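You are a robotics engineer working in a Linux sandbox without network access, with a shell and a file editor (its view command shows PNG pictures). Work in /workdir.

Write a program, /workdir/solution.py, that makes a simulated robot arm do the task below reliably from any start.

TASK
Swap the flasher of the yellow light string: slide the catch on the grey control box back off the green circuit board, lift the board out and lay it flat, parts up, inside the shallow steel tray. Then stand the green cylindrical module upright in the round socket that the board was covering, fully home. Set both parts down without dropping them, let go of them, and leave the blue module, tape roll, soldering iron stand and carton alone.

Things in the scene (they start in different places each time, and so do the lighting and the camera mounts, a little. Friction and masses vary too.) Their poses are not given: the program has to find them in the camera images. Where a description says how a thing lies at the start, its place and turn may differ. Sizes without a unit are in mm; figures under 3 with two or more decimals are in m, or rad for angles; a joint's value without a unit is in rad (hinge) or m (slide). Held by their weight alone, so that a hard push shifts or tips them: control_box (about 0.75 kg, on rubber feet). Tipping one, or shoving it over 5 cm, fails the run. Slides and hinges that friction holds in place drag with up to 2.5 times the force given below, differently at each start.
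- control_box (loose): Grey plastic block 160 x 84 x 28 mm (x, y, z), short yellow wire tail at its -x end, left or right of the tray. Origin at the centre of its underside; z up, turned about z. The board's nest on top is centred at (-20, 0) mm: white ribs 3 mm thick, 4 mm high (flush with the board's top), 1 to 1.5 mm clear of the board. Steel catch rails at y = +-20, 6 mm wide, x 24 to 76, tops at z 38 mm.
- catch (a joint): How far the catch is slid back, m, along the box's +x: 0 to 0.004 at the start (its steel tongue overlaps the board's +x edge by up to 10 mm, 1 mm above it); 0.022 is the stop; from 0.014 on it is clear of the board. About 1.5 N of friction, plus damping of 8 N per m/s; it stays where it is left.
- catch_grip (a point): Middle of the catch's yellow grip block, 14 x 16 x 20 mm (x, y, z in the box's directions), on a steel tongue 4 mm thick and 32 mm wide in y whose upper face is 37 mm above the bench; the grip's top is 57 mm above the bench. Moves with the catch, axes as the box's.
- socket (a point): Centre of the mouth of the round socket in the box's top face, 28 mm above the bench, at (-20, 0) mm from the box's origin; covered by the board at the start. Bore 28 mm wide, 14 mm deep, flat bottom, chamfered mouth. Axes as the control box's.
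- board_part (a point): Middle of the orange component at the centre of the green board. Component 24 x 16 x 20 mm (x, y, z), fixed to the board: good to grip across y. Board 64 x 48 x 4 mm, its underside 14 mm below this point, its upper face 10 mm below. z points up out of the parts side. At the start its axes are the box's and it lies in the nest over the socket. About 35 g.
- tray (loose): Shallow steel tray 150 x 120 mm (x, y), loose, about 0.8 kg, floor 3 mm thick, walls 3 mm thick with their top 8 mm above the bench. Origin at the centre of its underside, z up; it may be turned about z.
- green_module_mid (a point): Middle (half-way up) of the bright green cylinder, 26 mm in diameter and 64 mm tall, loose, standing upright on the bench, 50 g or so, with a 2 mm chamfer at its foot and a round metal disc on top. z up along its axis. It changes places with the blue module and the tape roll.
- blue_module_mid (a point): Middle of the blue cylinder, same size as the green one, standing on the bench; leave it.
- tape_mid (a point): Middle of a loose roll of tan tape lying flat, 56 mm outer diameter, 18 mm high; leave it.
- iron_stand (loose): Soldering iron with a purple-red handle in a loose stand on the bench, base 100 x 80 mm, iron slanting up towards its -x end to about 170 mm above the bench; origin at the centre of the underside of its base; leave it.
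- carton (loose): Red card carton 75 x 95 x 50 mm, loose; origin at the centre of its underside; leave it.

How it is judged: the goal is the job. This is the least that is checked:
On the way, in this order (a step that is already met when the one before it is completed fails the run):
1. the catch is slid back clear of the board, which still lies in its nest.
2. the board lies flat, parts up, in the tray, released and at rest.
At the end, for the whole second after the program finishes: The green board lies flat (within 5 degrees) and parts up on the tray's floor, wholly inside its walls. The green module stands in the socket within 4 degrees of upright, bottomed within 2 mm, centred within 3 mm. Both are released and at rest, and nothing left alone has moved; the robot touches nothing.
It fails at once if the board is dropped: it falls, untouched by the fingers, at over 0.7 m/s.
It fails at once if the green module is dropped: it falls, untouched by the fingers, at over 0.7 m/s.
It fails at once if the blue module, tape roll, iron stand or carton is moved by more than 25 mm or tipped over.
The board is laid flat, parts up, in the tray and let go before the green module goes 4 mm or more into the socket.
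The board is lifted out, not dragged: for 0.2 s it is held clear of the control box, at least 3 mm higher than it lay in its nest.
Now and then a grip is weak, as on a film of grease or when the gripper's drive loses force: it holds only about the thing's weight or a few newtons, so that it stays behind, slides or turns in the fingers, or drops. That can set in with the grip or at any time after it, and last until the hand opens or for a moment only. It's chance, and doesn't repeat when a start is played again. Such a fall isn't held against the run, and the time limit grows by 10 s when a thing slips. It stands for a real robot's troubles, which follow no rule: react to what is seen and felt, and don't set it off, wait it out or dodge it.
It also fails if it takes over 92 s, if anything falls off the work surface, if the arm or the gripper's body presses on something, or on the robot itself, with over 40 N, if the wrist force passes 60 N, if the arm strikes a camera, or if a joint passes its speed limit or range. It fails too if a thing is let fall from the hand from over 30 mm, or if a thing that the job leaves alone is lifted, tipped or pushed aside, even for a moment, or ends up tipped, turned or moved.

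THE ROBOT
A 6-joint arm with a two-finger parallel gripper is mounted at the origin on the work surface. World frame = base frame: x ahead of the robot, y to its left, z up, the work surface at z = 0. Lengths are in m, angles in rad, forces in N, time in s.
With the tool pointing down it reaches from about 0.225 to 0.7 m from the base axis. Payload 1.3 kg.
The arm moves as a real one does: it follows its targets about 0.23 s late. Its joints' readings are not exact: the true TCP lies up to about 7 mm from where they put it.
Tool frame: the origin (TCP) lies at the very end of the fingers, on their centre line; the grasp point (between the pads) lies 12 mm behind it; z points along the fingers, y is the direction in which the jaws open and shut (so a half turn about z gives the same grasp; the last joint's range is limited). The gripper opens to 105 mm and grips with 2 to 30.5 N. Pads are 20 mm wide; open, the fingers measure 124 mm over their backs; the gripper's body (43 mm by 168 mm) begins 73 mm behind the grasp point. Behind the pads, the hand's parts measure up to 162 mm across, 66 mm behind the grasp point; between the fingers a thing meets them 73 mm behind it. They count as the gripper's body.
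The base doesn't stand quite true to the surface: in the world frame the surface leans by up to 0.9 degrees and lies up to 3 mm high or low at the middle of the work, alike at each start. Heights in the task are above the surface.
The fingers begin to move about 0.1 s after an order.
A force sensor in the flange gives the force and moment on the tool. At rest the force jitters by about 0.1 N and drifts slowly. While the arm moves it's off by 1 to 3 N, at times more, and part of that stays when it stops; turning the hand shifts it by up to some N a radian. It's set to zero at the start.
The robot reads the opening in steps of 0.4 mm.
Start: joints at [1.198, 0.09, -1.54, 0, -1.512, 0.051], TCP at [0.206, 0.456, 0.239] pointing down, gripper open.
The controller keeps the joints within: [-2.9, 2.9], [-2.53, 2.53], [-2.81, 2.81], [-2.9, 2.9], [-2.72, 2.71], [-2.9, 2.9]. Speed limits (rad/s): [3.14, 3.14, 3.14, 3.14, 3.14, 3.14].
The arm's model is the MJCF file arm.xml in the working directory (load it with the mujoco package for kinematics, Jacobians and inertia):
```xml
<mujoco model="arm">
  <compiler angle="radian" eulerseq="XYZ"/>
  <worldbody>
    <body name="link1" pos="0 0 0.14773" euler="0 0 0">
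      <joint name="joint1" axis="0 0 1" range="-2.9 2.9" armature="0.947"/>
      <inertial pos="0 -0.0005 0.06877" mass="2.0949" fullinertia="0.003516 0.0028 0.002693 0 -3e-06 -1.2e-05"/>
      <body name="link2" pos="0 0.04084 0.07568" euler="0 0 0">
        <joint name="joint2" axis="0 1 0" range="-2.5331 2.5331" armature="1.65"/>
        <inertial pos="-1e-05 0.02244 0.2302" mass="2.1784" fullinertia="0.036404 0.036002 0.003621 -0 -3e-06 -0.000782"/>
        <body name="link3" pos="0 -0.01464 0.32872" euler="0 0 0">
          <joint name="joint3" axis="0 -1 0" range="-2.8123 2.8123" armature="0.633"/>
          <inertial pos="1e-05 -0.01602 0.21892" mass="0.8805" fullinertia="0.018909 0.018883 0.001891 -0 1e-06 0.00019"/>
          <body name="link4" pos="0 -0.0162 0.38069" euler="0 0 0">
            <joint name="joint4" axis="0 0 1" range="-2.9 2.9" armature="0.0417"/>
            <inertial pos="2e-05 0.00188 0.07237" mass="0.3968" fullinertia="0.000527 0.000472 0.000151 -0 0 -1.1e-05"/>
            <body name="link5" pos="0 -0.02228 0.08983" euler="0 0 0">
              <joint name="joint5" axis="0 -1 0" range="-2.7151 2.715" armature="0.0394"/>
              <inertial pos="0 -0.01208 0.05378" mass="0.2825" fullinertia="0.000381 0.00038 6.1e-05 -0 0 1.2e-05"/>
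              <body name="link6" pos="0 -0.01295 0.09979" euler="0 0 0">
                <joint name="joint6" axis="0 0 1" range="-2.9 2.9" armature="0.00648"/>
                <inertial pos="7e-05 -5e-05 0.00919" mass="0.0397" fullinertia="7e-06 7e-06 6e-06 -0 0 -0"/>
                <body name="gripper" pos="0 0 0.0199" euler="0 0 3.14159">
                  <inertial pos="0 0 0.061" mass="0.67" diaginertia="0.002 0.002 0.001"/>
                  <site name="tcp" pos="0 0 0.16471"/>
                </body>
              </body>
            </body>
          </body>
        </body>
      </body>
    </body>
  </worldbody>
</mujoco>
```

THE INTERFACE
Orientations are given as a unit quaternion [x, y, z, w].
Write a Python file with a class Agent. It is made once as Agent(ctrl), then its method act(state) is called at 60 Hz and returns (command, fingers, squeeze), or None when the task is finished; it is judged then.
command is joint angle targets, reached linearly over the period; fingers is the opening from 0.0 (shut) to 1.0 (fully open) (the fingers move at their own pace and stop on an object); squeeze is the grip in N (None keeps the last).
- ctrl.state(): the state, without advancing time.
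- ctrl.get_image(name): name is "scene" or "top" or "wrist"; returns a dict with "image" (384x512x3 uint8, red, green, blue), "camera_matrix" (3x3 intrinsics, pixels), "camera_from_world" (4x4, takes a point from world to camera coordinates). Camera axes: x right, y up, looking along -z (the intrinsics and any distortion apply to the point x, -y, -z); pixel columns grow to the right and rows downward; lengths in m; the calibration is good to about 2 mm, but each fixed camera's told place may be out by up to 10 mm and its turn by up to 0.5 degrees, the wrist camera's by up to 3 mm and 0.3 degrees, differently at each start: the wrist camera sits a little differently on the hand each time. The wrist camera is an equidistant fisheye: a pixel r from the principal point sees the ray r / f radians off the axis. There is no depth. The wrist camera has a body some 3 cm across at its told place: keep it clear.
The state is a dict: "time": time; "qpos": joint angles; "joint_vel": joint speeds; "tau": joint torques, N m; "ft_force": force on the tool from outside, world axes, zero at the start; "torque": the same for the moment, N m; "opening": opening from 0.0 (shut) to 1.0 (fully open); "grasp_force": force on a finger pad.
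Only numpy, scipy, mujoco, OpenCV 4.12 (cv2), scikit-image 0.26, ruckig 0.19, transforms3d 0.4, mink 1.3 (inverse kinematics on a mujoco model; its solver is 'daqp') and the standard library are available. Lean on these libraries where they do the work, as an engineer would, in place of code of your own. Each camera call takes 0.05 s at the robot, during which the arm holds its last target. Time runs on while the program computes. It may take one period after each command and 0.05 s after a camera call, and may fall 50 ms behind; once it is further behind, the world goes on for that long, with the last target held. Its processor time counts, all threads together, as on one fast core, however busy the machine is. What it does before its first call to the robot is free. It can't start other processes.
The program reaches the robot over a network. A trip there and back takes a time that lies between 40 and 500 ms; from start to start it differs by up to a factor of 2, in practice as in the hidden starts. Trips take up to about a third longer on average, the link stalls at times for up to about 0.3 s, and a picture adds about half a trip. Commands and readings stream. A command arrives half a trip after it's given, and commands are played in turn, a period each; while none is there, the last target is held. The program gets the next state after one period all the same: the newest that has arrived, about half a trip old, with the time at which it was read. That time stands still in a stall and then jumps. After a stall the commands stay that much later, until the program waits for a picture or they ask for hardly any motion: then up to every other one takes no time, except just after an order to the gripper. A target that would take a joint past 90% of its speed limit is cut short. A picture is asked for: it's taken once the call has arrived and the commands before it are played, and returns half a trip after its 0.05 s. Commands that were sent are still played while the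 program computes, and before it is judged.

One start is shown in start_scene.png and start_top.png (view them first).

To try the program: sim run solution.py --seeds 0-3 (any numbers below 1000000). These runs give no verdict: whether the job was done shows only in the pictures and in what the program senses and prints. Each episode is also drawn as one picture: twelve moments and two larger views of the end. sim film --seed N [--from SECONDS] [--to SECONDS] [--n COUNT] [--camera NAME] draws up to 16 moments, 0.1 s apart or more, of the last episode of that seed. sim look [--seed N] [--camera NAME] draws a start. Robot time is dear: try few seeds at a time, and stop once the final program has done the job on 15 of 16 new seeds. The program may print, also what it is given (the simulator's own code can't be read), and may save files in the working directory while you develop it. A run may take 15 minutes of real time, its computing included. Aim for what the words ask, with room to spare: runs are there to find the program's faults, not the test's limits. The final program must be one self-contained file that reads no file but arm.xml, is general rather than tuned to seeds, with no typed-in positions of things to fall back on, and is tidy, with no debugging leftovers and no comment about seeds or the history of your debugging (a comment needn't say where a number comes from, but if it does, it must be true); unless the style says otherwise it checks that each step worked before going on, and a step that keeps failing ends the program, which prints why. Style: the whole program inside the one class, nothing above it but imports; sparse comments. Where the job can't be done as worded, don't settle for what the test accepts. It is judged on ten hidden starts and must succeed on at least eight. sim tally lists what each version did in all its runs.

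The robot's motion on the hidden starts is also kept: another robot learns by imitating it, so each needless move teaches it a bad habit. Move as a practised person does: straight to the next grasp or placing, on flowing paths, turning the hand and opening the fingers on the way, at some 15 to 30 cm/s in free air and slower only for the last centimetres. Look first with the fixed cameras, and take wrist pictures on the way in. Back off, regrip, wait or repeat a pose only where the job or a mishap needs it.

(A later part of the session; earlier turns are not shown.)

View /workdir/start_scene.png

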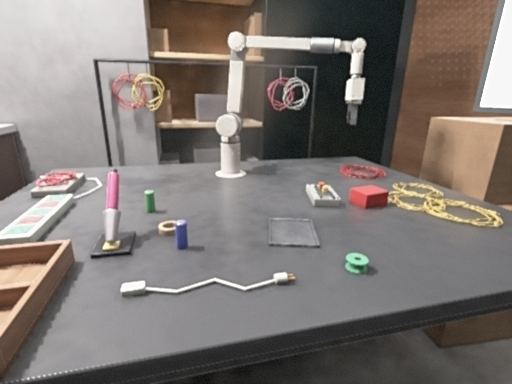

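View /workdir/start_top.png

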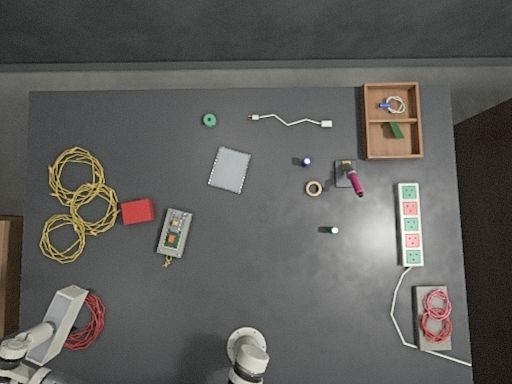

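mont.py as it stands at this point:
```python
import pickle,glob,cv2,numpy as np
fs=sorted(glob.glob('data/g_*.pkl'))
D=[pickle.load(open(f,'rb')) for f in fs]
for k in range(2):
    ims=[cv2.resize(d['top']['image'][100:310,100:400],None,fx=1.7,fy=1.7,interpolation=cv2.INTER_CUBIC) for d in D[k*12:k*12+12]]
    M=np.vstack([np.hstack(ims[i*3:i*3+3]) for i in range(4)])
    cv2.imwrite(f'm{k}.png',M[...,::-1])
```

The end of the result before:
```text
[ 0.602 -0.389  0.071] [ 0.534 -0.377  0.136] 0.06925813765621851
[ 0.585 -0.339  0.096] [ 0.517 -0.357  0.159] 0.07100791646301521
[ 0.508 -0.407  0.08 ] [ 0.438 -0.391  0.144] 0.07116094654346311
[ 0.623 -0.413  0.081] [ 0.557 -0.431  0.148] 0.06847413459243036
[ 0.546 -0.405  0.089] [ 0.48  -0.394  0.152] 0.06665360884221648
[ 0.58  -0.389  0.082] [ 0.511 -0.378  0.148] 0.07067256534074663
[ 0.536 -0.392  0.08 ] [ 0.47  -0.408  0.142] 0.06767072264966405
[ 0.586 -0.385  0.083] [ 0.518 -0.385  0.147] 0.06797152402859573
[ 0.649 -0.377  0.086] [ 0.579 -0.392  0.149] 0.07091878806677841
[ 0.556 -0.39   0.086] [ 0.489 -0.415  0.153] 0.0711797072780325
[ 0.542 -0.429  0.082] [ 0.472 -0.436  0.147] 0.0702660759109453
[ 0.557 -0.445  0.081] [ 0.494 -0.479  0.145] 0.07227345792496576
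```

```bash
cd /workdir; cat > vis.py <<'E'
import cv2
import mink
import mujoco
import numpy as np
import ruckig
from scipy import ndimage
from scipy.optimize import least_squares
from scipy.spatial.transform import Rotation


class Agent:
    LUMA = (0.3, 0.59, 0.11)
    GREEN = (-1.0, 2.0, -1.0)
    ORANGE = (1.0, -0.7, -0.3)
    YELLOW = (0.6, 0.4, -1.0)
    HUES = dict(red=(15, 38), orange=(36, 66), tan=(70, 95), yellow=(82, 118), green=(122, 175),
                blue=(260, 310), pink=(335, 368))

    # ---------------------------------------------------------------- cameras

    @staticmethod
    def turn(pose):
        return Rotation.from_euler('ZYX', pose[3:6]).as_matrix()

    def at(self, pose, local):
        return pose[:3] + np.asarray(local) @ self.turn(pose).T

    def develop(self, pic, name):
        pic['fisheye'] = name == 'wrist'
        pic['view'] = np.diag([1.0, -1.0, -1.0]) @ pic['camera_from_world'][:3, :3]
        pic['eye'] = np.linalg.inv(pic['camera_from_world'])[:3, 3]
        pic['rgb'] = pic['image'].astype(np.float32)
        lab = cv2.cvtColor(pic['rgb'] / 255, cv2.COLOR_RGB2LAB)
        pic['chroma'], pic['hue'] = cv2.cartToPolar(lab[..., 1], lab[..., 2], angleInDegrees=True)
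        return pic

    @staticmethod
    def project(pic, points):
        p = (np.asarray(points) - pic['eye']) @ pic['view'].T
        r = np.hypot(p[..., :1], p[..., 1:2]) + 1e-9
        scale = np.arctan2(r, p[..., 2:]) / r if pic['fisheye'] else 1 / p[..., 2:]
        return p[..., :2] * scale * np.diag(pic['camera_matrix'])[:2] + pic['camera_matrix'][:2, 2]

    @staticmethod
    def unproject(pic, pixels, height):
        p = (np.asarray(pixels) - pic['camera_matrix'][:2, 2]) / np.diag(pic['camera_matrix'])[:2]
        r = np.linalg.norm(p, axis=-1, keepdims=True) + 1e-9
        ray = np.concatenate([p, r / np.tan(r) if pic['fisheye'] else np.ones_like(r)], -1) @ pic['view']
        return pic['eye'] + ray * (height - pic['eye'][2]) / ray[..., 2:]

    @staticmethod
    def sample(image, pixels):
        grid = np.asarray(pixels, np.float32).reshape(len(pixels), -1, 2)
        values = cv2.remap(image, grid, None, cv2.INTER_LINEAR, borderMode=cv2.BORDER_REPLICATE)
        return values.reshape(np.shape(pixels)[:-1] + image.shape[2:])

    def coloured(self, pic, colour, chroma=9):
        low, high = self.HUES[colour]
        return (pic['chroma'] > chroma) & ((pic['hue'] - low) % 360 < high - low)

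    def blobs(self, pic, colour, height, smallest, largest, chroma=9):
        """Patches of a colour within reach, as points on a level plane; the sizes are areas in cm2."""
        labels, _ = ndimage.label(self.coloured(pic, colour, chroma))
        found = []
        for rows, cols in ndimage.value_indices(labels, ignore_value=0).values():
            if len(rows) < 6:
                continue
            pixels = np.c_[cols, rows]
            o, u, v = self.unproject(pic, pixels.mean(0) + [[0, 0], [1, 0], [0, 1]], height)
            area = len(rows) * np.linalg.norm(np.cross(u - o, v - o)) * 1e4
            if smallest < area < largest and o[0] > 0.15 and 0.2 < np.hypot(*o[:2]) < 0.8:
                found.append(self.unproject(pic, pixels, height))
        return found

    # ---------------------------------------------------------------- edge models
    # An edge point is a row: place, tangent, outward direction, colour weights, 1 if brighter inside.

    @staticmethod
    def line(a, b, outward, colour, signed=1):
        n = max(2, int(np.linalg.norm(np.subtract(b, a)) / 0.003))
        points = np.linspace(a, b, n + 2)[1:-1]
        return np.c_[points, np.tile(np.r_[np.subtract(b, a), outward, colour, signed], (n, 1))]

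    def frame(self, centre, half_x, half_y, colour, side=1, signed=1):
        lines = []
        for out, along in (([half_x, 0, 0], [0, half_y, 0]), ([0, half_y, 0], [half_x, 0, 0])):
            for o in (np.array(out), -np.array(out)):
                lines.append(self.line(centre + o - along, centre + o + along, side * o, colour, signed))
        return np.vstack(lines)

    def block(self, eye, centre, half, colour, signed=1):
        lines, axes = [], np.diag(half)
        for i, j, k in ((0, 1, 2), (1, 2, 0), (2, 0, 1)):
            for a in (axes[i], -axes[i]):
                for b in (axes[j], -axes[j]):
                    mid = centre + a + b
                    if (a @ (eye - mid) > 0) != (b @ (eye - mid) > 0):
                        lines.append(self.line(mid - axes[k], mid + axes[k], a + b, colour, signed))
        return np.vstack(lines)

    @staticmethod
    def ring(centre, radius, colour, lean=0, signed=1):
        t = np.linspace(0, 2 * np.pi, 36, endpoint=False)
        radial = np.c_[np.cos(t), np.sin(t), 0 * t]
        return np.c_[centre + radius * radial, np.cross([0, 0, 1], radial), radial + [0, 0, lean],
                     np.tile(np.r_[colour, signed], (len(t), 1))]

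    def box_edges(self, eye):
        nest = np.array([-0.02, 0, 0.032])
        ribs = np.vstack([self.frame(nest, 0.0363, 0.0283, self.LUMA), self.frame(nest, 0.0333, 0.0253, self.LUMA, -1)])
        ribs = ribs[(ribs[:, 0] < 0) | (abs(ribs[:, 1]) > 0.019)]
        return np.vstack([ribs, self.frame(np.array([0, 0, 0.028]), 0.08, 0.042, self.LUMA, signed=0)])

    def grip_edges(self, eye):
        return self.block(eye, np.zeros(3), [0.007, 0.008, 0.01], self.YELLOW)

    def board_edges(self, eye):
        return np.vstack([self.block(eye, np.array([0, 0, 0.014]), [0.012, 0.008, 0.01], self.ORANGE),
                          self.block(eye, np.array([0, 0, 0.002]), [0.032, 0.024, 0.002], self.GREEN)])

    def tray_edges(self, eye):
        return self.block(eye, np.array([0, 0, 0.004]), [0.075, 0.06, 0.004], self.LUMA, signed=0)

    def module_edges(self, eye):
        radius, parts = 0.0128, []
        for z, up in ((0.032, 1), (-0.030, -1)):
            rim = self.ring([0, 0, z], radius, self.GREEN, up)
            to_eye = eye - rim[:, :3]
            parts.append(rim[(np.sum(to_eye[:, :2] * rim[:, :2], 1) > 0) != (up * to_eye[:, 2] > 0)])
        spread = np.arccos(min(1, radius / np.hypot(*eye[:2])))
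        for t in np.arctan2(eye[1], eye[0]) + np.array([spread, -spread]):
            out = radius * np.array([np.cos(t), np.sin(t), 0])
            parts.append(self.line(out - [0, 0, 0.03], out + [0, 0, 0.032], out, self.GREEN))
        if eye[2] > 0.05:
            parts.append(self.ring([0, 0, 0.0325], 0.009, np.negative(self.GREEN)))
        return np.vstack(parts)

    # ---------------------------------------------------------------- fitting

    def trace(self, pic, model, pose):
        """The model's edge points that the hand does not hide, with their pixels and image normals."""
        R = self.turn(pose)
        edges = model((pic['eye'] - pose[:3]) @ R)
        edges = edges[self.in_view(pic, self.at(pose, edges[:, :3]))]
        points = self.at(pose, edges[:, :3])
        pixels = self.project(pic, points)
        along, out = (self.project(pic, points + 1e-3 * edges[:, k:k + 3] @ R.T) - pixels for k in (3, 6))
        normals = along[:, ::-1] * [1, -1] / (np.linalg.norm(along, axis=1, keepdims=True) + 1e-12)
        return edges, pixels, normals * np.sign(np.sum(normals * out, 1, keepdims=True))

    def in_view(self, pic, points):
        pixels = self.project(pic, points)
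        clear = np.all((pixels > 4) & (pixels < np.array(pic['hue'].shape[::-1]) - 5), 1)
        if pic['fisheye']:
            eye, ends = ((p - pic['hand'][:3, 3]) @ pic['hand'][:3, :3] for p in (pic['eye'], points))
            for centre, half in pic['solids']:
                t = np.array([(centre + s * (half + 0.003) - eye) / (ends - eye + 1e-12) for s in (-1, 1)])
                clear &= t.min(0).max(1) > np.minimum(t.max(0).min(1), 1)
        return clear

    def contrast(self, pic, edges, pixels, normals, step):
        across = step * normals[:, None]
        change = self.sample(pic['rgb'], pixels - across) - self.sample(pic['rgb'], pixels + across)
        change = np.einsum('nkc,nc->nk', change, edges[:, 9:12])
        return np.where(edges[:, 12:] > 0, change, abs(change))

    def fit(self, pic, model, guess, spread, search=0):
        """Fit a model's pose to a picture. Returns the pose and the share of its edges that were found."""
        pose, spread = np.array(guess, float), np.array(spread)
        edges, pixels, normals = self.trace(pic, model, pose)
        if len(edges) < 12:
            return pose, 0.0
        if search:
            shifts = np.mgrid[-search:search + 1:2, -search:search + 1:2].reshape(2, -1).T
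            score = self.contrast(pic, edges[::2], pixels[::2, None] + shifts, normals[::2], 1.5)
            shift = shifts[np.clip(score, -10, 30).sum(0).argmax()]
            mid = self.at(pose, edges[:, :3].mean(0))
            pose[:3] += self.unproject(pic, self.project(pic, mid) + shift, mid[2]) - mid
        prior = pose.copy()
        for reach in (6, 4, 2.5, 2):
            yield
            edges, pixels, normals = self.trace(pic, model, pose)
            if len(edges) < 12:
                return pose, 0.0
            offsets = np.arange(-reach, reach + 0.1, 0.25)
            strength = self.contrast(pic, edges, pixels[:, None] + offsets[:, None] * normals[:, None], normals, 1.0)
            peaks = (strength == ndimage.maximum_filter1d(strength, 5, axis=1)) & (abs(offsets) < reach)
            strength = strength * peaks * (1 - 0.6 * (offsets / reach) ** 2)
            weight = np.clip((strength.max(1) - 4) / 12, 0, 1)
            targets = pixels + offsets[strength.argmax(1), None] * normals

            def misfit(x):
                gaps = np.sum((self.project(pic, self.at(x, edges[:, :3])) - targets) * normals, 1)
                return np.r_[weight * np.arctan(gaps * 3 / reach) * reach / 3, (x - prior) / spread]

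            pose = least_squares(misfit, pose, x_scale=spread, max_nfev=4).x
        gaps = np.sum((self.project(pic, self.at(pose, edges[:, :3])) - targets) * normals, 1)
        return pose, np.mean((weight > 0.2) & (abs(gaps) < 1.2))

    @staticmethod
    def hand_solids(gap):
        """The hand as boxes in the tool frame: centre and half size."""
        solids = [([0, 0, -0.13], [0.022, 0.084, 0.045])]
        for side in (-1, 1):
            solids.append(([0, side * (gap / 2 + 0.005), -0.04], [0.011, 0.005, 0.04]))
            solids.append(([0, side * (gap / 2 + 0.016), -0.078], [0.016, 0.016, 0.01]))
        return list(np.array(solids))

    # ---------------------------------------------------------------- finding things from above

    def survey(self):
        top = self.look('top')
        greens = self.blobs(top, 'green', 0.04, 3, 30)
        yellows = [b.mean(0) for b in self.blobs(top, 'yellow', 0.055, 1, 9, 12)]
        boxes = []
        for part in (b.mean(0) for b in self.blobs(top, 'orange', 0.05, 1, 9, 16)):
            if any(np.linalg.norm(g.mean(0) - part) < 0.03 for g in greens):
                for way in (y - part for y in yellows if 0.04 < np.linalg.norm(y - part) < 0.075):
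                    guess = np.r_[part[:2] + 0.02 * way[:2] / np.hypot(*way[:2]), 0, np.arctan2(way[1], way[0]), 0, 0]
                    boxes.append((yield from self.fit(top, self.box_outline, guess, [0.01, 0.01, 1e-4, 0.1, 1e-4, 1e-4])))
        self.require(boxes, 'the control box is not in view')
        self.box,s = max(boxes, key=lambda b: b[1])
        self.tray,t = yield from self.find_tray(top)
        print(len(boxes),self.box[:4],round(s,2),self.tray[:4],t)
        return top

    def box_outline(self, eye):
        return np.vstack([self.frame(np.array([0, 0, 0.028]), 0.08, 0.042, self.LUMA),
                          self.frame(np.array([-0.02, 0, 0.032]), 0.033, 0.025, self.LUMA, -1)])

    def find_tray(self, top):
        """The colourless rectangle of the tray's size whose weakest side shows best."""
        cell, grey = 0.004, top['rgb'] @ np.float32(self.LUMA)
        bench = np.mgrid[0.2:0.85:cell, -0.55:0.55:cell].transpose(1, 2, 0)
        pixels = self.project(top, np.dstack([bench, np.full(bench.shape[:2], 0.005)]))
        plan = self.sample(grey, pixels)
        free = cv2.blur(np.float32(self.sample(top['chroma'], pixels) > 12), (25, 25)) < 0.03
        free &= (np.linalg.norm(bench, axis=2) < 0.8) & (np.linalg.norm(bench - self.box[:2], axis=2) > 0.09)
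        slope = np.dstack(np.gradient(plan))
        best = (0, None)
        for yaw in np.radians(np.arange(0, 180, 5)):
            x, y = np.array([[np.cos(yaw), np.sin(yaw)], [-np.sin(yaw), np.cos(yaw)]])
            sides = []
            for out, along, far, long in ((x, y, 0.074, 0.052), (y, x, 0.059, 0.067)):
                edge = np.minimum(abs(slope @ out), 12) - np.minimum(abs(slope @ along), 12)
                kernel = np.zeros((41, 41), np.float32)
                cv2.line(kernel, *(np.rint(20 + s * long / cell * along[::-1]).astype(int) for s in (-1, 1)), 1)
                edge = cv2.filter2D(np.float32(edge), -1, kernel / kernel.sum())
                sides += [np.roll(edge, np.rint(s * far / cell * out).astype(int), (0, 1)) for s in (-1, 1)]
            score = (np.min(sides, 0) + np.mean(sides, 0)) * free
            if score.max() > best[0]:
                best = score.max(), np.r_[bench.reshape(-1, 2)[score.argmax()], 0, yaw, 0, 0]
        pose, share = yield from self.fit(top, self.tray_edges, best[1], [0.01, 0.01, 1e-4, 0.1, 1e-4, 1e-4])
        return pose,(round(best[0],1),round(share,2))

    @staticmethod
    def require(ok, why):
        if not ok:
            raise RuntimeError(why)
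E
cat > off.py <<'E'
import pickle,glob,cv2,numpy as np,time,mujoco
np.set_printoptions(precision=4,suppress=True,linewidth=200)
def run(g):
    try:
        while True: next(g)
    except StopIteration as e: return e.value
def draw(A,pic,items,k=2):
    im=cv2.resize(pic['image'],None,fx=k,fy=k,interpolation=cv2.INTER_CUBIC)
    for model,pose in items:
        e,px,n=A.trace(pic,model,pose)
        for p in px: cv2.circle(im,tuple(np.rint(((p+.5)*k-.5)*4).astype(int)),3,(255,0,255) ,-1,cv2.LINE_AA,2)
    return im
def grid(ims,n):
    ims=list(ims)
    while len(ims)%n: ims.append(ims[0]*0)
    return np.vstack([np.hstack(ims[i:i+n]) for i in range(0,len(ims),n)])[...,::-1]
E
cat > t7.py <<'E'
from off import *
from vis import Agent
A=Agent()
D=[pickle.load(open(f,'rb')) for f in sorted(glob.glob('data/g_*.pkl'))]
ims=[]
for d in D:
    A.look=lambda n:A.develop(d[n],n)
    t=time.process_time();top=run(A.survey());dt=time.process_time()-t
    ims.append(draw(A,top,[(A.box_outline,A.box),(A.tray_edges,A.tray)])[240:540,260:640])
print(dt)
cv2.imwrite('m0.png',grid(ims,4))
log,pics=pickle.load(open(sorted(glob.glob('logs/e_*'))[-1],'rb'))
A.look=lambda n:A.develop(pics[2],n);run(A.survey())
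M=np.array([[0,.9551,.2964,.0787],[1,0,0,-.0206],[0,.2964,-.9551,-.1446],[0,0,0,1]])
W=[p for p in pics if p['name']=='wrist'];ims=[]
for i,p in enumerate(W[1:9]):
    A.develop(p,'wrist');p['hand']=np.linalg.inv(M@p['camera_from_world']);p['solids']=A.hand_solids(p['st']['opening']*.105)
    t=time.process_time()
    if i<6:
        b,s=run(A.fit(p,A.box_edges,A.box,[.01,.01,.01,.1,.01,.01],30));dt=time.process_time()-t
        g,s2=run(A.fit(p,A.grip_edges,np.r_[A.at(b,[.039,0,.047]),b[3:]],[.01,.01,1e-4,1e-4,1e-4,1e-4],10))
        o,s3=run(A.fit(p,A.board_edges,np.r_[A.at(b,[-.02,0,.028]),b[3:]],[.01,.01,.01,.1,.01,.01]))
        print(b,'%.2f'%s,(g[:3]-b[:3])@A.turn(b),'%.2f'%s2,(o[:3]-b[:3])@A.turn(b),'%.2f'%s3,dt)
        it=[(A.box_edges,b),(A.grip_edges,g)]
    else:
        m,s=run(A.fit(p,A.module_edges,[.521,-.237,.032,0,0,0],[.01,.01,.01,1e-3,.01,.01],30))
        tr,s2=run(A.fit(p,A.tray_edges,A.tray,[.01,.01,.01,.1,.01,.01],30))
        print(m,s,tr,s2);it=[(A.module_edges,m),(A.tray_edges,tr)]
    if i in (0,4,5,7):ims.append(draw(A,p,it,3)[:1000,450:1200] if i<6 else draw(A,p,it,3)[:1000,150:900])
cv2.imwrite('m1.png',grid(ims,2))
E
python t7.py
```

View /workdir/m0.png

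View /workdir/m1.png

```text
1 [0.6222 0.2506 0.     0.4044] 0.94 [ 0.635   0.0099 -0.      0.0117] (np.float32(15.5), np.float64(0.99))
1 [ 0.5349 -0.0031  0.     -0.4403] 0.95 [ 0.569   0.3252 -0.      1.7052] (np.float32(12.5), np.float64(0.91))
1 [0.5927 0.1178 0.     0.3528] 0.96 [ 0.4836 -0.1134  0.      2.9174] (np.float32(10.8), np.float64(0.99))
1 [ 0.5724  0.201   0.     -0.2006] 0.95 [ 0.585  -0.0092 -0.      1.2036] (np.float32(12.7), np.float64(1.0))
1 [ 0.6336  0.0448  0.     -0.3851] 0.93 [ 0.4982  0.3256 -0.      2.4219] (np.float32(14.2), np.float64(1.0))
1 [0.6078 0.2478 0.     0.0775] 0.98 [ 0.6189 -0.1305 -0.      1.8478] (np.float32(14.0), np.float64(1.0))
1 [0.6007 0.1066 0.     0.2567] 0.95 [0.4885 0.2632 0.     2.0725] (np.float32(17.2), np.float64(1.0))
1 [ 0.492  -0.0798 -0.     -0.105 ] 0.95 [0.5151 0.1372 0.     2.445 ] (np.float32(14.0), np.float64(1.0))
1 [0.656  0.1301 0.     0.2436] 0.95 [ 0.6726 -0.089   0.      1.5503] (np.float32(20.2), np.float64(1.0))
1 [ 0.4454  0.2619  0.     -0.2434] 0.95 [ 0.6214  0.0782 -0.      2.8013] (np.float32(10.6), np.float64(0.96))
1 [ 0.6608 -0.0668  0.     -0.3215] 0.95 [ 0.5321  0.242  -0.      0.9899] (np.float32(14.0), np.float64(0.97))
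1 [ 0.512   0.0761  0.     -0.4229] 0.95 [0.6397 0.2187 0.     0.8969] (np.float32(13.5), np.float64(1.0))
1 [ 0.4711  0.2833  0.     -0.3009] 0.87 [ 0.5494  0.0136 -0.      2.3387] (np.float32(17.6), np.float64(1.0))
1 [0.6607 0.1695 0.     0.2904] 0.95 [ 0.5187 -0.0335  0.      2.3598] (np.float32(18.5), np.float64(1.0))
1 [ 0.4959  0.1849  0.     -0.025 ] 0.95 [ 0.4838  0.0038 -0.      2.3773] (np.float32(18.2), np.float64(1.0))
1 [ 0.4588  0.2453  0.     -0.1413] 0.83 [ 0.5952 -0.1484 -0.      2.8157] (np.float32(10.9), np.float64(0.98))
1 [0.4941 0.1507 0.     0.3292] 0.95 [ 0.6921 -0.0571 -0.      3.0016] (np.float32(13.7), np.float64(0.97))
1 [ 0.4868  0.076  -0.     -0.1188] 0.95 [ 0.5555  0.2359 -0.      1.4153] (np.float32(12.7), np.float64(0.92))
1 [0.4835 0.2738 0.     0.0146] 0.82 [0.4433 0.0871 0.     2.3603] (np.float32(18.1), np.float64(1.0))
1 [ 0.4844  0.1475  0.     -0.3791] 0.95 [ 0.4885 -0.1153 -0.     -0.0406] (np.float32(13.5), np.float64(1.0))
1 [ 0.462   0.31    0.     -0.3863] 0.8 [ 0.5749  0.0044 -0.      0.2582] (np.float32(14.2), np.float64(0.98))
1 [ 0.693   0.0422  0.     -0.3715] 0.95 [ 0.5561  0.3186 -0.      1.553 ] (np.float32(17.9), np.float64(0.9))
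1 [0.5929 0.1125 0.     0.1319] 0.95 [ 0.6567 -0.0533 -0.      0.8372] (np.float32(15.4), np.float64(1.0))
1 [ 0.6339  0.056   0.     -0.355 ] 0.96 [ 0.5463  0.2772 -0.      0.5612] (np.float32(10.8), np.float64(0.98))
0.24388854800000015
1 [0.6078 0.2478 0.     0.0779] 0.98 [ 0.6187 -0.1305 -0.      1.8506] (np.float32(14.1), np.float64(1.0))
[ 0.6017  0.2542 -0.0015  0.0847 -0.0041 -0.0028] 0.97 [ 0.0375 -0.0014  0.047 ] 0.47 [-0.0214 -0.0006  0.0252] 0.89 0.0238059659999994
[ 0.6043  0.2548  0.0018  0.0789  0.0141 -0.0053] 0.89 [ 0.035  -0.0005  0.0469] 0.70 [-0.0242 -0.0005  0.0226] 0.76 0.020487415999999925
[ 0.6052  0.2548  0.0022  0.0789  0.0175 -0.0092] 0.91 [ 0.0345 -0.0006  0.0469] 0.67 [-0.0275 -0.0011  0.0186] 0.75 0.02358191600000037
[ 0.6058  0.2551  0.0016  0.0751  0.0231 -0.0086] 0.87 [ 0.0336 -0.0001  0.0469] 0.79 [-0.0269 -0.0013  0.0213] 0.72 0.019481965000000656
[ 0.6023  0.2546 -0.0009  0.0823 -0.0022 -0.0047] 0.99 [0.0376 0.0001 0.047 ] 0.50 [-0.0238 -0.001   0.0232] 0.81 0.01832685400000056
[ 0.6016  0.2545 -0.0018  0.0822 -0.0054 -0.0055] 0.93 [ 0.0375 -0.      0.047 ] 0.63 [-0.0206 -0.0003  0.0267] 0.78 0.023240459000000158
[ 0.5159 -0.2278  0.0259  0.      0.0086 -0.0016] 0.9196428571428571 [ 0.6117 -0.1183 -0.006   1.8588 -0.0022 -0.0002] 1.0
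[ 0.5163 -0.2278  0.0258  0.      0.0129  0.0038] 0.8584905660377359 [ 0.6135 -0.1226 -0.0048  1.861  -0.0135  0.0098] 0.9873417721518988
```

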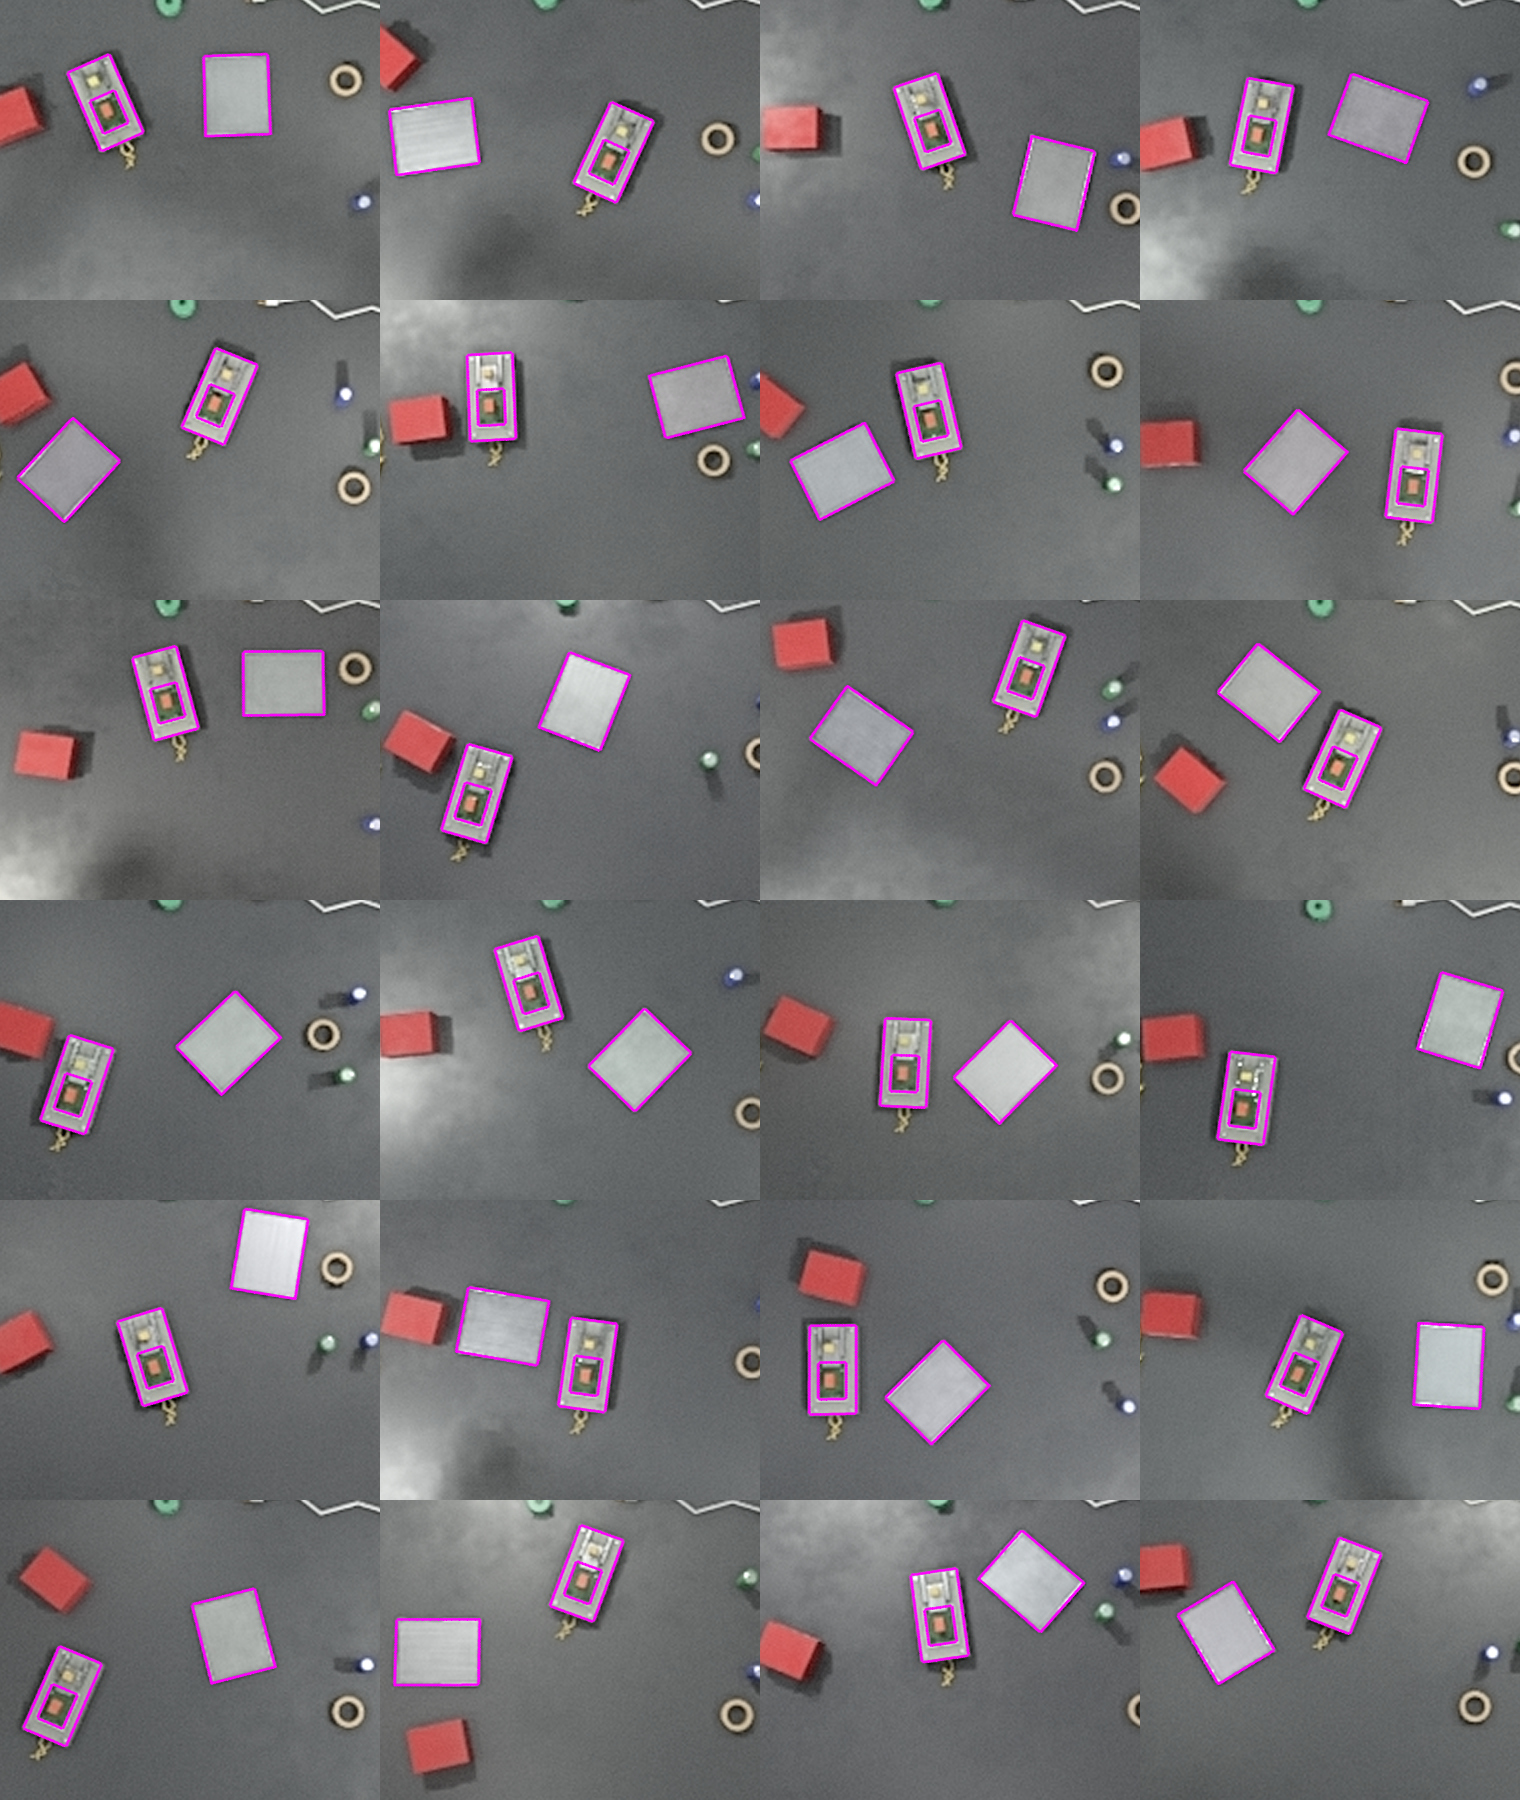

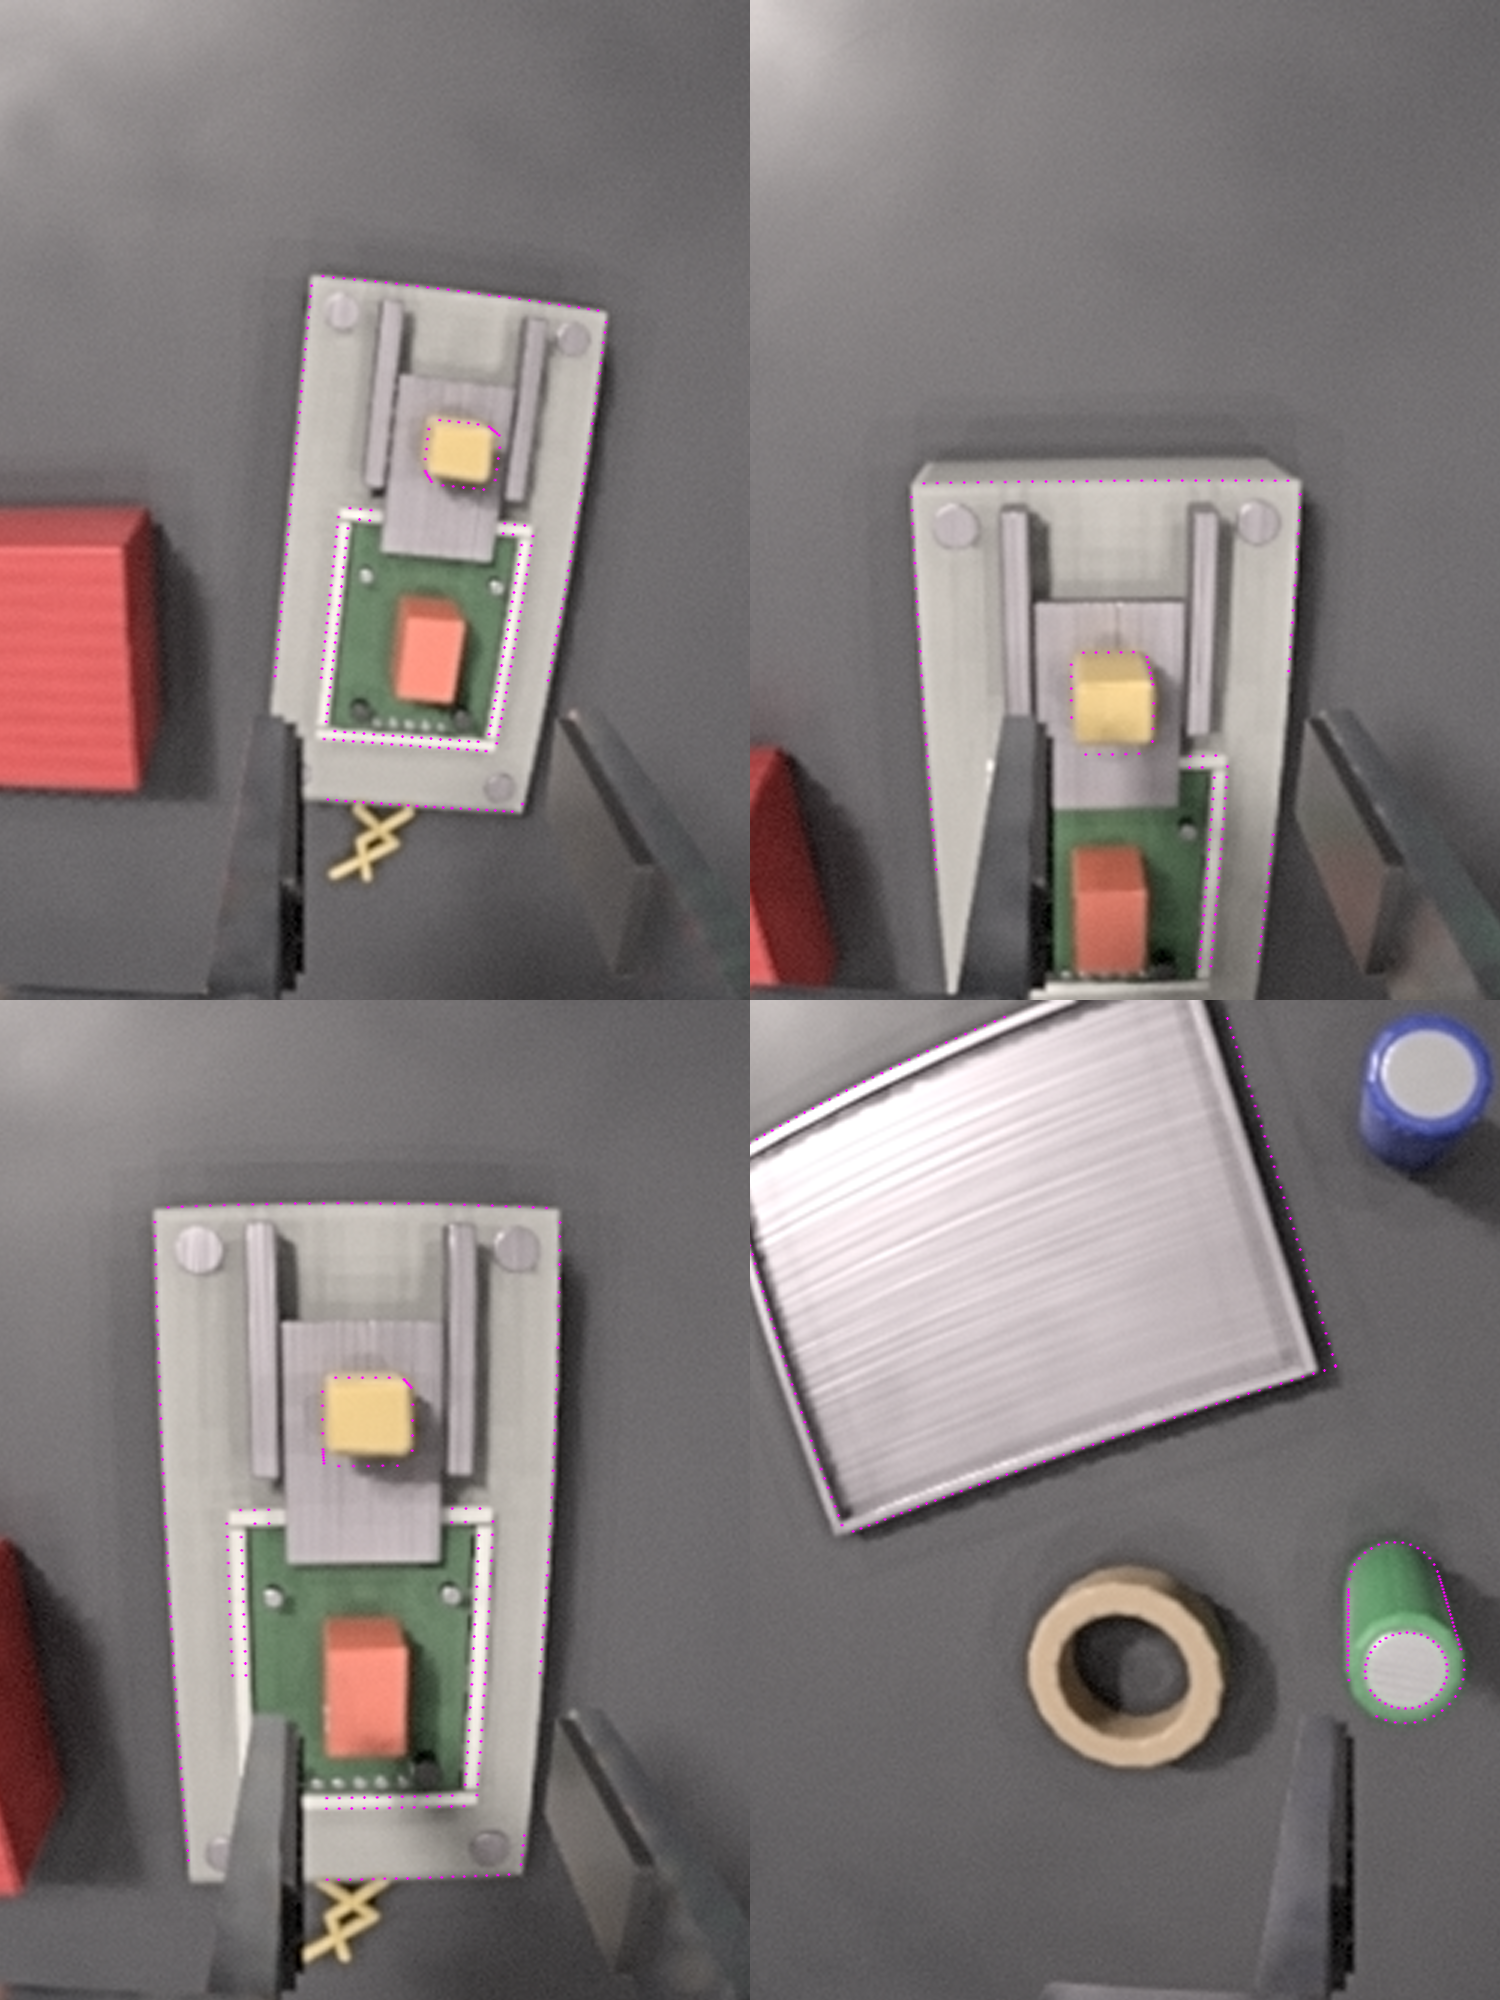

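```bash
cd /workdir; cat > t8.py <<'E'
from off import *
from vis import Agent
from scipy import ndimage
A=Agent()
D=[pickle.load(open(f,'rb')) for f in sorted(glob.glob('data/g_*.pkl'))]
for d in D[::3]:
    p=A.develop(d['top'],'top');l,n=ndimage.label(A.coloured(p,'green'))
    for r,c in ndimage.value_indices(l,ignore_value=0).values():
        if len(r)>15:
            P=A.unproject(p,[c.mean(),r.mean()],.04)
            if np.hypot(*P[:2])<.95: print(len(r),P[:2],'r %.2f'%np.hypot(*P[:2]),'h %.0f c %.0f'%(np.median(p['hue'][r,c]),p['chroma'][r,c].max()),end=' | ')
    print()
log,pics=pickle.load(open(sorted(glob.glob('logs/e_*'))[-1],'rb'))
W=[p for p in pics if p['name']=='wrist'];p=A.develop(W[6],'wrist')
b=np.array([ 0.6016,0.2545,-0.0018,0.0822,-0.0054,-0.0055])
for z,y,xs in ((.037,.011,np.arange(-.004,.07,.0005)),(.057,0,np.arange(.02,.055,.0005))):
    P=A.at(b,np.c_[xs,0*xs+y,0*xs+z]);v=A.sample(p['rgb'],A.project(p,P))@np.array(A.LUMA)
    print([(round(x*1000,1),int(w)) for x,w in zip(xs.tolist(),v)])
ys=np.arange(-.012,.012,.0005);P=A.at(b,np.c_[0*ys+.037,ys,0*ys+.057]);print([(round(x*1000,1),int(w)) for x,w in zip(ys.tolist(),A.sample(p['rgb'],A.project(p,P))[:,0])])
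for uv in ((272,232),(272,138),(250,220),(100,240),(272,212)): print(p['hue'][uv[1],uv[0]],p['chroma'][uv[1],uv[0]])
p=A.develop(W[8],'wrist')
for uv in ((267,195),(177,195),(268,238)): print(p['hue'][uv[1],uv[0]],p['chroma'][uv[1],uv[0]])
E
python t8.py
```

```text
194 [0.8024 0.1304] r 0.81 h 158 c 32 | 72 [ 0.7518 -0.543 ] r 0.93 h 132 c 26 | 168 [0.5974 0.2388] r 0.64 h 135 c 19 | 102 [ 0.5849 -0.2875] r 0.65 h 148 c 28 | 249 [ 0.5274 -0.5728] r 0.78 h 162 c 25 | 240 [ 0.4139 -0.5733] r 0.71 h 162 c 25 | 263 [ 0.2994 -0.5729] r 0.65 h 162 c 25 | 
196 [0.8102 0.1151] r 0.82 h 160 c 32 | 83 [ 0.7545 -0.5601] r 0.94 h 134 c 24 | 113 [0.5411 0.2014] r 0.58 h 140 c 18 | 196 [ 0.5299 -0.588 ] r 0.79 h 167 c 24 | 195 [ 0.4158 -0.5874] r 0.72 h 168 c 23 | 96 [ 0.3786 -0.2382] r 0.45 h 153 c 25 | 204 [ 0.302  -0.5874] r 0.66 h 167 c 23 | 
196 [0.8146 0.1114] r 0.82 h 157 c 31 | 90 [ 0.7602 -0.5686] r 0.95 h 134 c 30 | 155 [0.5715 0.0963] r 0.58 h 135 c 20 | 229 [ 0.5338 -0.5976] r 0.80 h 162 c 26 | 69 [ 0.4739 -0.226 ] r 0.53 h 150 c 17 | 223 [ 0.4186 -0.5977] r 0.73 h 162 c 26 | 233 [ 0.3042 -0.597 ] r 0.67 h 161 c 24 | 
168 [0.8095 0.1156] r 0.82 h 159 c 27 | 114 [ 0.7625 -0.5626] r 0.95 h 136 c 28 | 199 [ 0.536  -0.5948] r 0.80 h 169 c 23 | 51 [ 0.5118 -0.1492] r 0.53 h 154 c 15 | 97 [0.417  0.2605] r 0.49 h 140 c 17 | 201 [ 0.4218 -0.5942] r 0.73 h 169 c 22 | 203 [ 0.3086 -0.5932] r 0.67 h 169 c 22 | 
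190 [0.8129 0.1214] r 0.82 h 160 c 30 | 102 [ 0.758  -0.5537] r 0.94 h 137 c 30 | 115 [ 0.5305 -0.5803] r 0.79 h 163 c 13 | 64 [ 0.4873 -0.1936] r 0.52 h 150 c 16 | 91 [0.4413 0.2808] r 0.52 h 137 c 17 | 180 [ 0.4182 -0.5823] r 0.72 h 165 c 19 | 201 [ 0.3053 -0.5812] r 0.66 h 166 c 23 | 
183 [0.8064 0.1081] r 0.81 h 159 c 28 | 96 [ 0.7545 -0.5703] r 0.95 h 136 c 33 | 71 [ 0.6231 -0.3318] r 0.71 h 150 c 23 | 201 [ 0.5275 -0.6016] r 0.80 h 166 c 22 | 120 [0.4352 0.2427] r 0.50 h 138 c 19 | 175 [ 0.4133 -0.6016] r 0.73 h 164 c 17 | 186 [ 0.2981 -0.6018] r 0.67 h 164 c 16 | 
183 [0.8113 0.1102] r 0.82 h 160 c 27 | 174 [ 0.5351 -0.6059] r 0.81 h 169 c 23 | 63 [ 0.5373 -0.2124] r 0.58 h 151 c 16 | 101 [0.4537 0.2657] r 0.53 h 139 c 18 | 174 [ 0.4192 -0.606 ] r 0.74 h 169 c 23 | 180 [ 0.3043 -0.6058] r 0.68 h 169 c 23 | 
148 [0.8237 0.126 ] r 0.83 h 154 c 19 | 85 [ 0.7686 -0.5557] r 0.95 h 133 c 26 | 110 [0.6635 0.0536] r 0.67 h 137 c 17 | 81 [ 0.6729 -0.2481] r 0.72 h 147 c 20 | 199 [ 0.5417 -0.5851] r 0.80 h 166 c 24 | 197 [ 0.4273 -0.5845] r 0.72 h 166 c 23 | 208 [ 0.3128 -0.5835] r 0.66 h 166 c 23 | 
[(-4.0, 120), (-3.5, 120), (-3.0, 121), (-2.5, 121), (-2.0, 120), (-1.5, 118), (-1.0, 116), (-0.5, 119), (0.0, 120), (0.5, 120), (1.0, 119), (1.5, 115), (2.0, 115), (2.5, 116), (3.0, 117), (3.5, 116), (4.0, 105), (4.5, 93), (5.0, 89), (5.5, 102), (6.0, 147), (6.5, 177), (7.0, 191), (7.5, 191), (8.0, 189), (8.5, 188), (9.0, 187), (9.5, 187), (10.0, 186), (10.5, 186), (11.0, 187), (11.5, 187), (12.0, 187), (12.5, 187), (13.0, 187), (13.5, 186), (14.0, 186), (14.5, 187), (15.0, 185), (15.5, 185), (16.0, 185), (16.5, 184), (17.0, 185), (17.5, 185), (18.0, 185), (18.5, 184), (19.0, 180), (19.5, 180), (20.0, 181), (20.5, 181), (21.0, 180), (21.5, 179), (22.0, 178), (22.5, 178), (23.0, 178), (23.5, 178), (24.0, 178), (24.5, 178), (25.0, 178), (25.5, 176), (26.0, 175), (26.5, 175), (27.0, 176), (27.5, 175), (28.0, 175), (28.5, 173), (29.0, 169), (29.5, 166), (30.0, 165), (30.5, 164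), (31.0, 163), (31.5, 165), (32.0, 166), (32.5, 163), (33.0, 162), (33.5, 162), (34.0, 161), (34.5, 157), (35.0, 154), (35.5, 154), (36.0, 155), (36.5, 155), (37.0, 154), (37.5, 155), (38.0, 155), (38.5, 152), (39.0, 152), (39.5, 155), (40.0, 155), (40.5, 155), (41.0, 164), (41.5, 167), (42.0, 166), (42.5, 166), (43.0, 170), (43.5, 168), (44.0, 167), (44.5, 167), (45.0, 168), (45.5, 171), (46.0, 177), (46.5, 179), (47.0, 179), (47.5, 179), (48.0, 179), (48.5, 179), (49.0, 180), (49.5, 180), (50.0, 180), (50.5, 181), (51.0, 181), (51.5, 181), (52.0, 182), (52.5, 180), (53.0, 179), (53.5, 179), (54.0, 180), (54.5, 181), (55.0, 181), (55.5, 166), (56.0, 155), (56.5, 153), (57.0, 155), (57.5, 155), (58.0, 157), (58.5, 157), (59.0, 157), (59.5, 157), (60.0, 159), (60.5, 161), (61.0, 162), (61.5, 165), (62.0, 166), (62.5, 167), (63.0, 167), (63.5, 168), (64.0, 166), (64.5, 167), (65.0, 170), (65.5, 172), (66.0, 174), (66.5, 177), (67.0, 180), (67.5, 180), (68.0, 180), (68.5, 180), (69.0, 182), (69.5, 184), (70.0, 186)]
[(20.0, 179), (20.5, 179), (21.0, 180), (21.5, 181), (22.0, 179), (22.5, 177), (23.0, 177), (23.5, 178), (24.0, 176), (24.5, 175), (25.0, 174), (25.5, 172), (26.0, 171), (26.5, 170), (27.0, 167), (27.5, 163), (28.0, 152), (28.5, 130), (29.0, 107), (29.5, 94), (30.0, 90), (30.5, 86), (31.0, 84), (31.5, 82), (32.0, 98), (32.5, 129), (33.0, 165), (33.5, 192), (34.0, 206), (34.5, 212), (35.0, 210), (35.5, 209), (36.0, 209), (36.5, 209), (37.0, 209), (37.5, 209), (38.0, 209), (38.5, 210), (39.0, 210), (39.5, 209), (40.0, 209), (40.5, 209), (41.0, 210), (41.5, 209), (42.0, 211), (42.5, 210), (43.0, 211), (43.5, 211), (44.0, 214), (44.5, 215), (45.0, 213), (45.5, 212), (46.0, 207), (46.5, 197), (47.0, 187), (47.5, 173), (48.0, 156), (48.5, 149), (49.0, 154), (49.5, 151), (50.0, 152), (50.5, 153), (51.0, 162), (51.5, 171), (52.0, 176), (52.5, 176), (53.0, 175), (53.5, 176), (54.0, 175), (54.5, 173)]
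[(-12.0, 94), (-11.5, 96), (-11.0, 94), (-10.5, 85), (-10.0, 79), (-9.5, 80), (-9.0, 81), (-8.5, 97), (-8.0, 144), (-7.5, 188), (-7.0, 217), (-6.5, 232), (-6.0, 238), (-5.5, 237), (-5.0, 236), (-4.5, 236), (-4.0, 237), (-3.5, 238), (-3.0, 238), (-2.5, 238), (-2.0, 239), (-1.5, 239), (-1.0, 239), (-0.5, 240), (0.0, 238), (0.5, 239), (1.0, 240), (1.5, 240), (2.0, 240), (2.5, 240), (3.0, 239), (3.5, 240), (4.0, 240), (4.5, 239), (5.0, 239), (5.5, 239), (6.0, 237), (6.5, 231), (7.0, 222), (7.5, 205), (8.0, 185), (8.5, 171), (9.0, 167), (9.5, 167), (10.0, 168), (10.5, 167), (11.0, 169), (11.5, 171)]
36.188225 45.112503
84.46497 34.66166
139.27338 18.5137
26.109003 53.26205
39.49713 40.09213
146.455 28.723154
73.13117 17.502853
145.21892 23.058964
```

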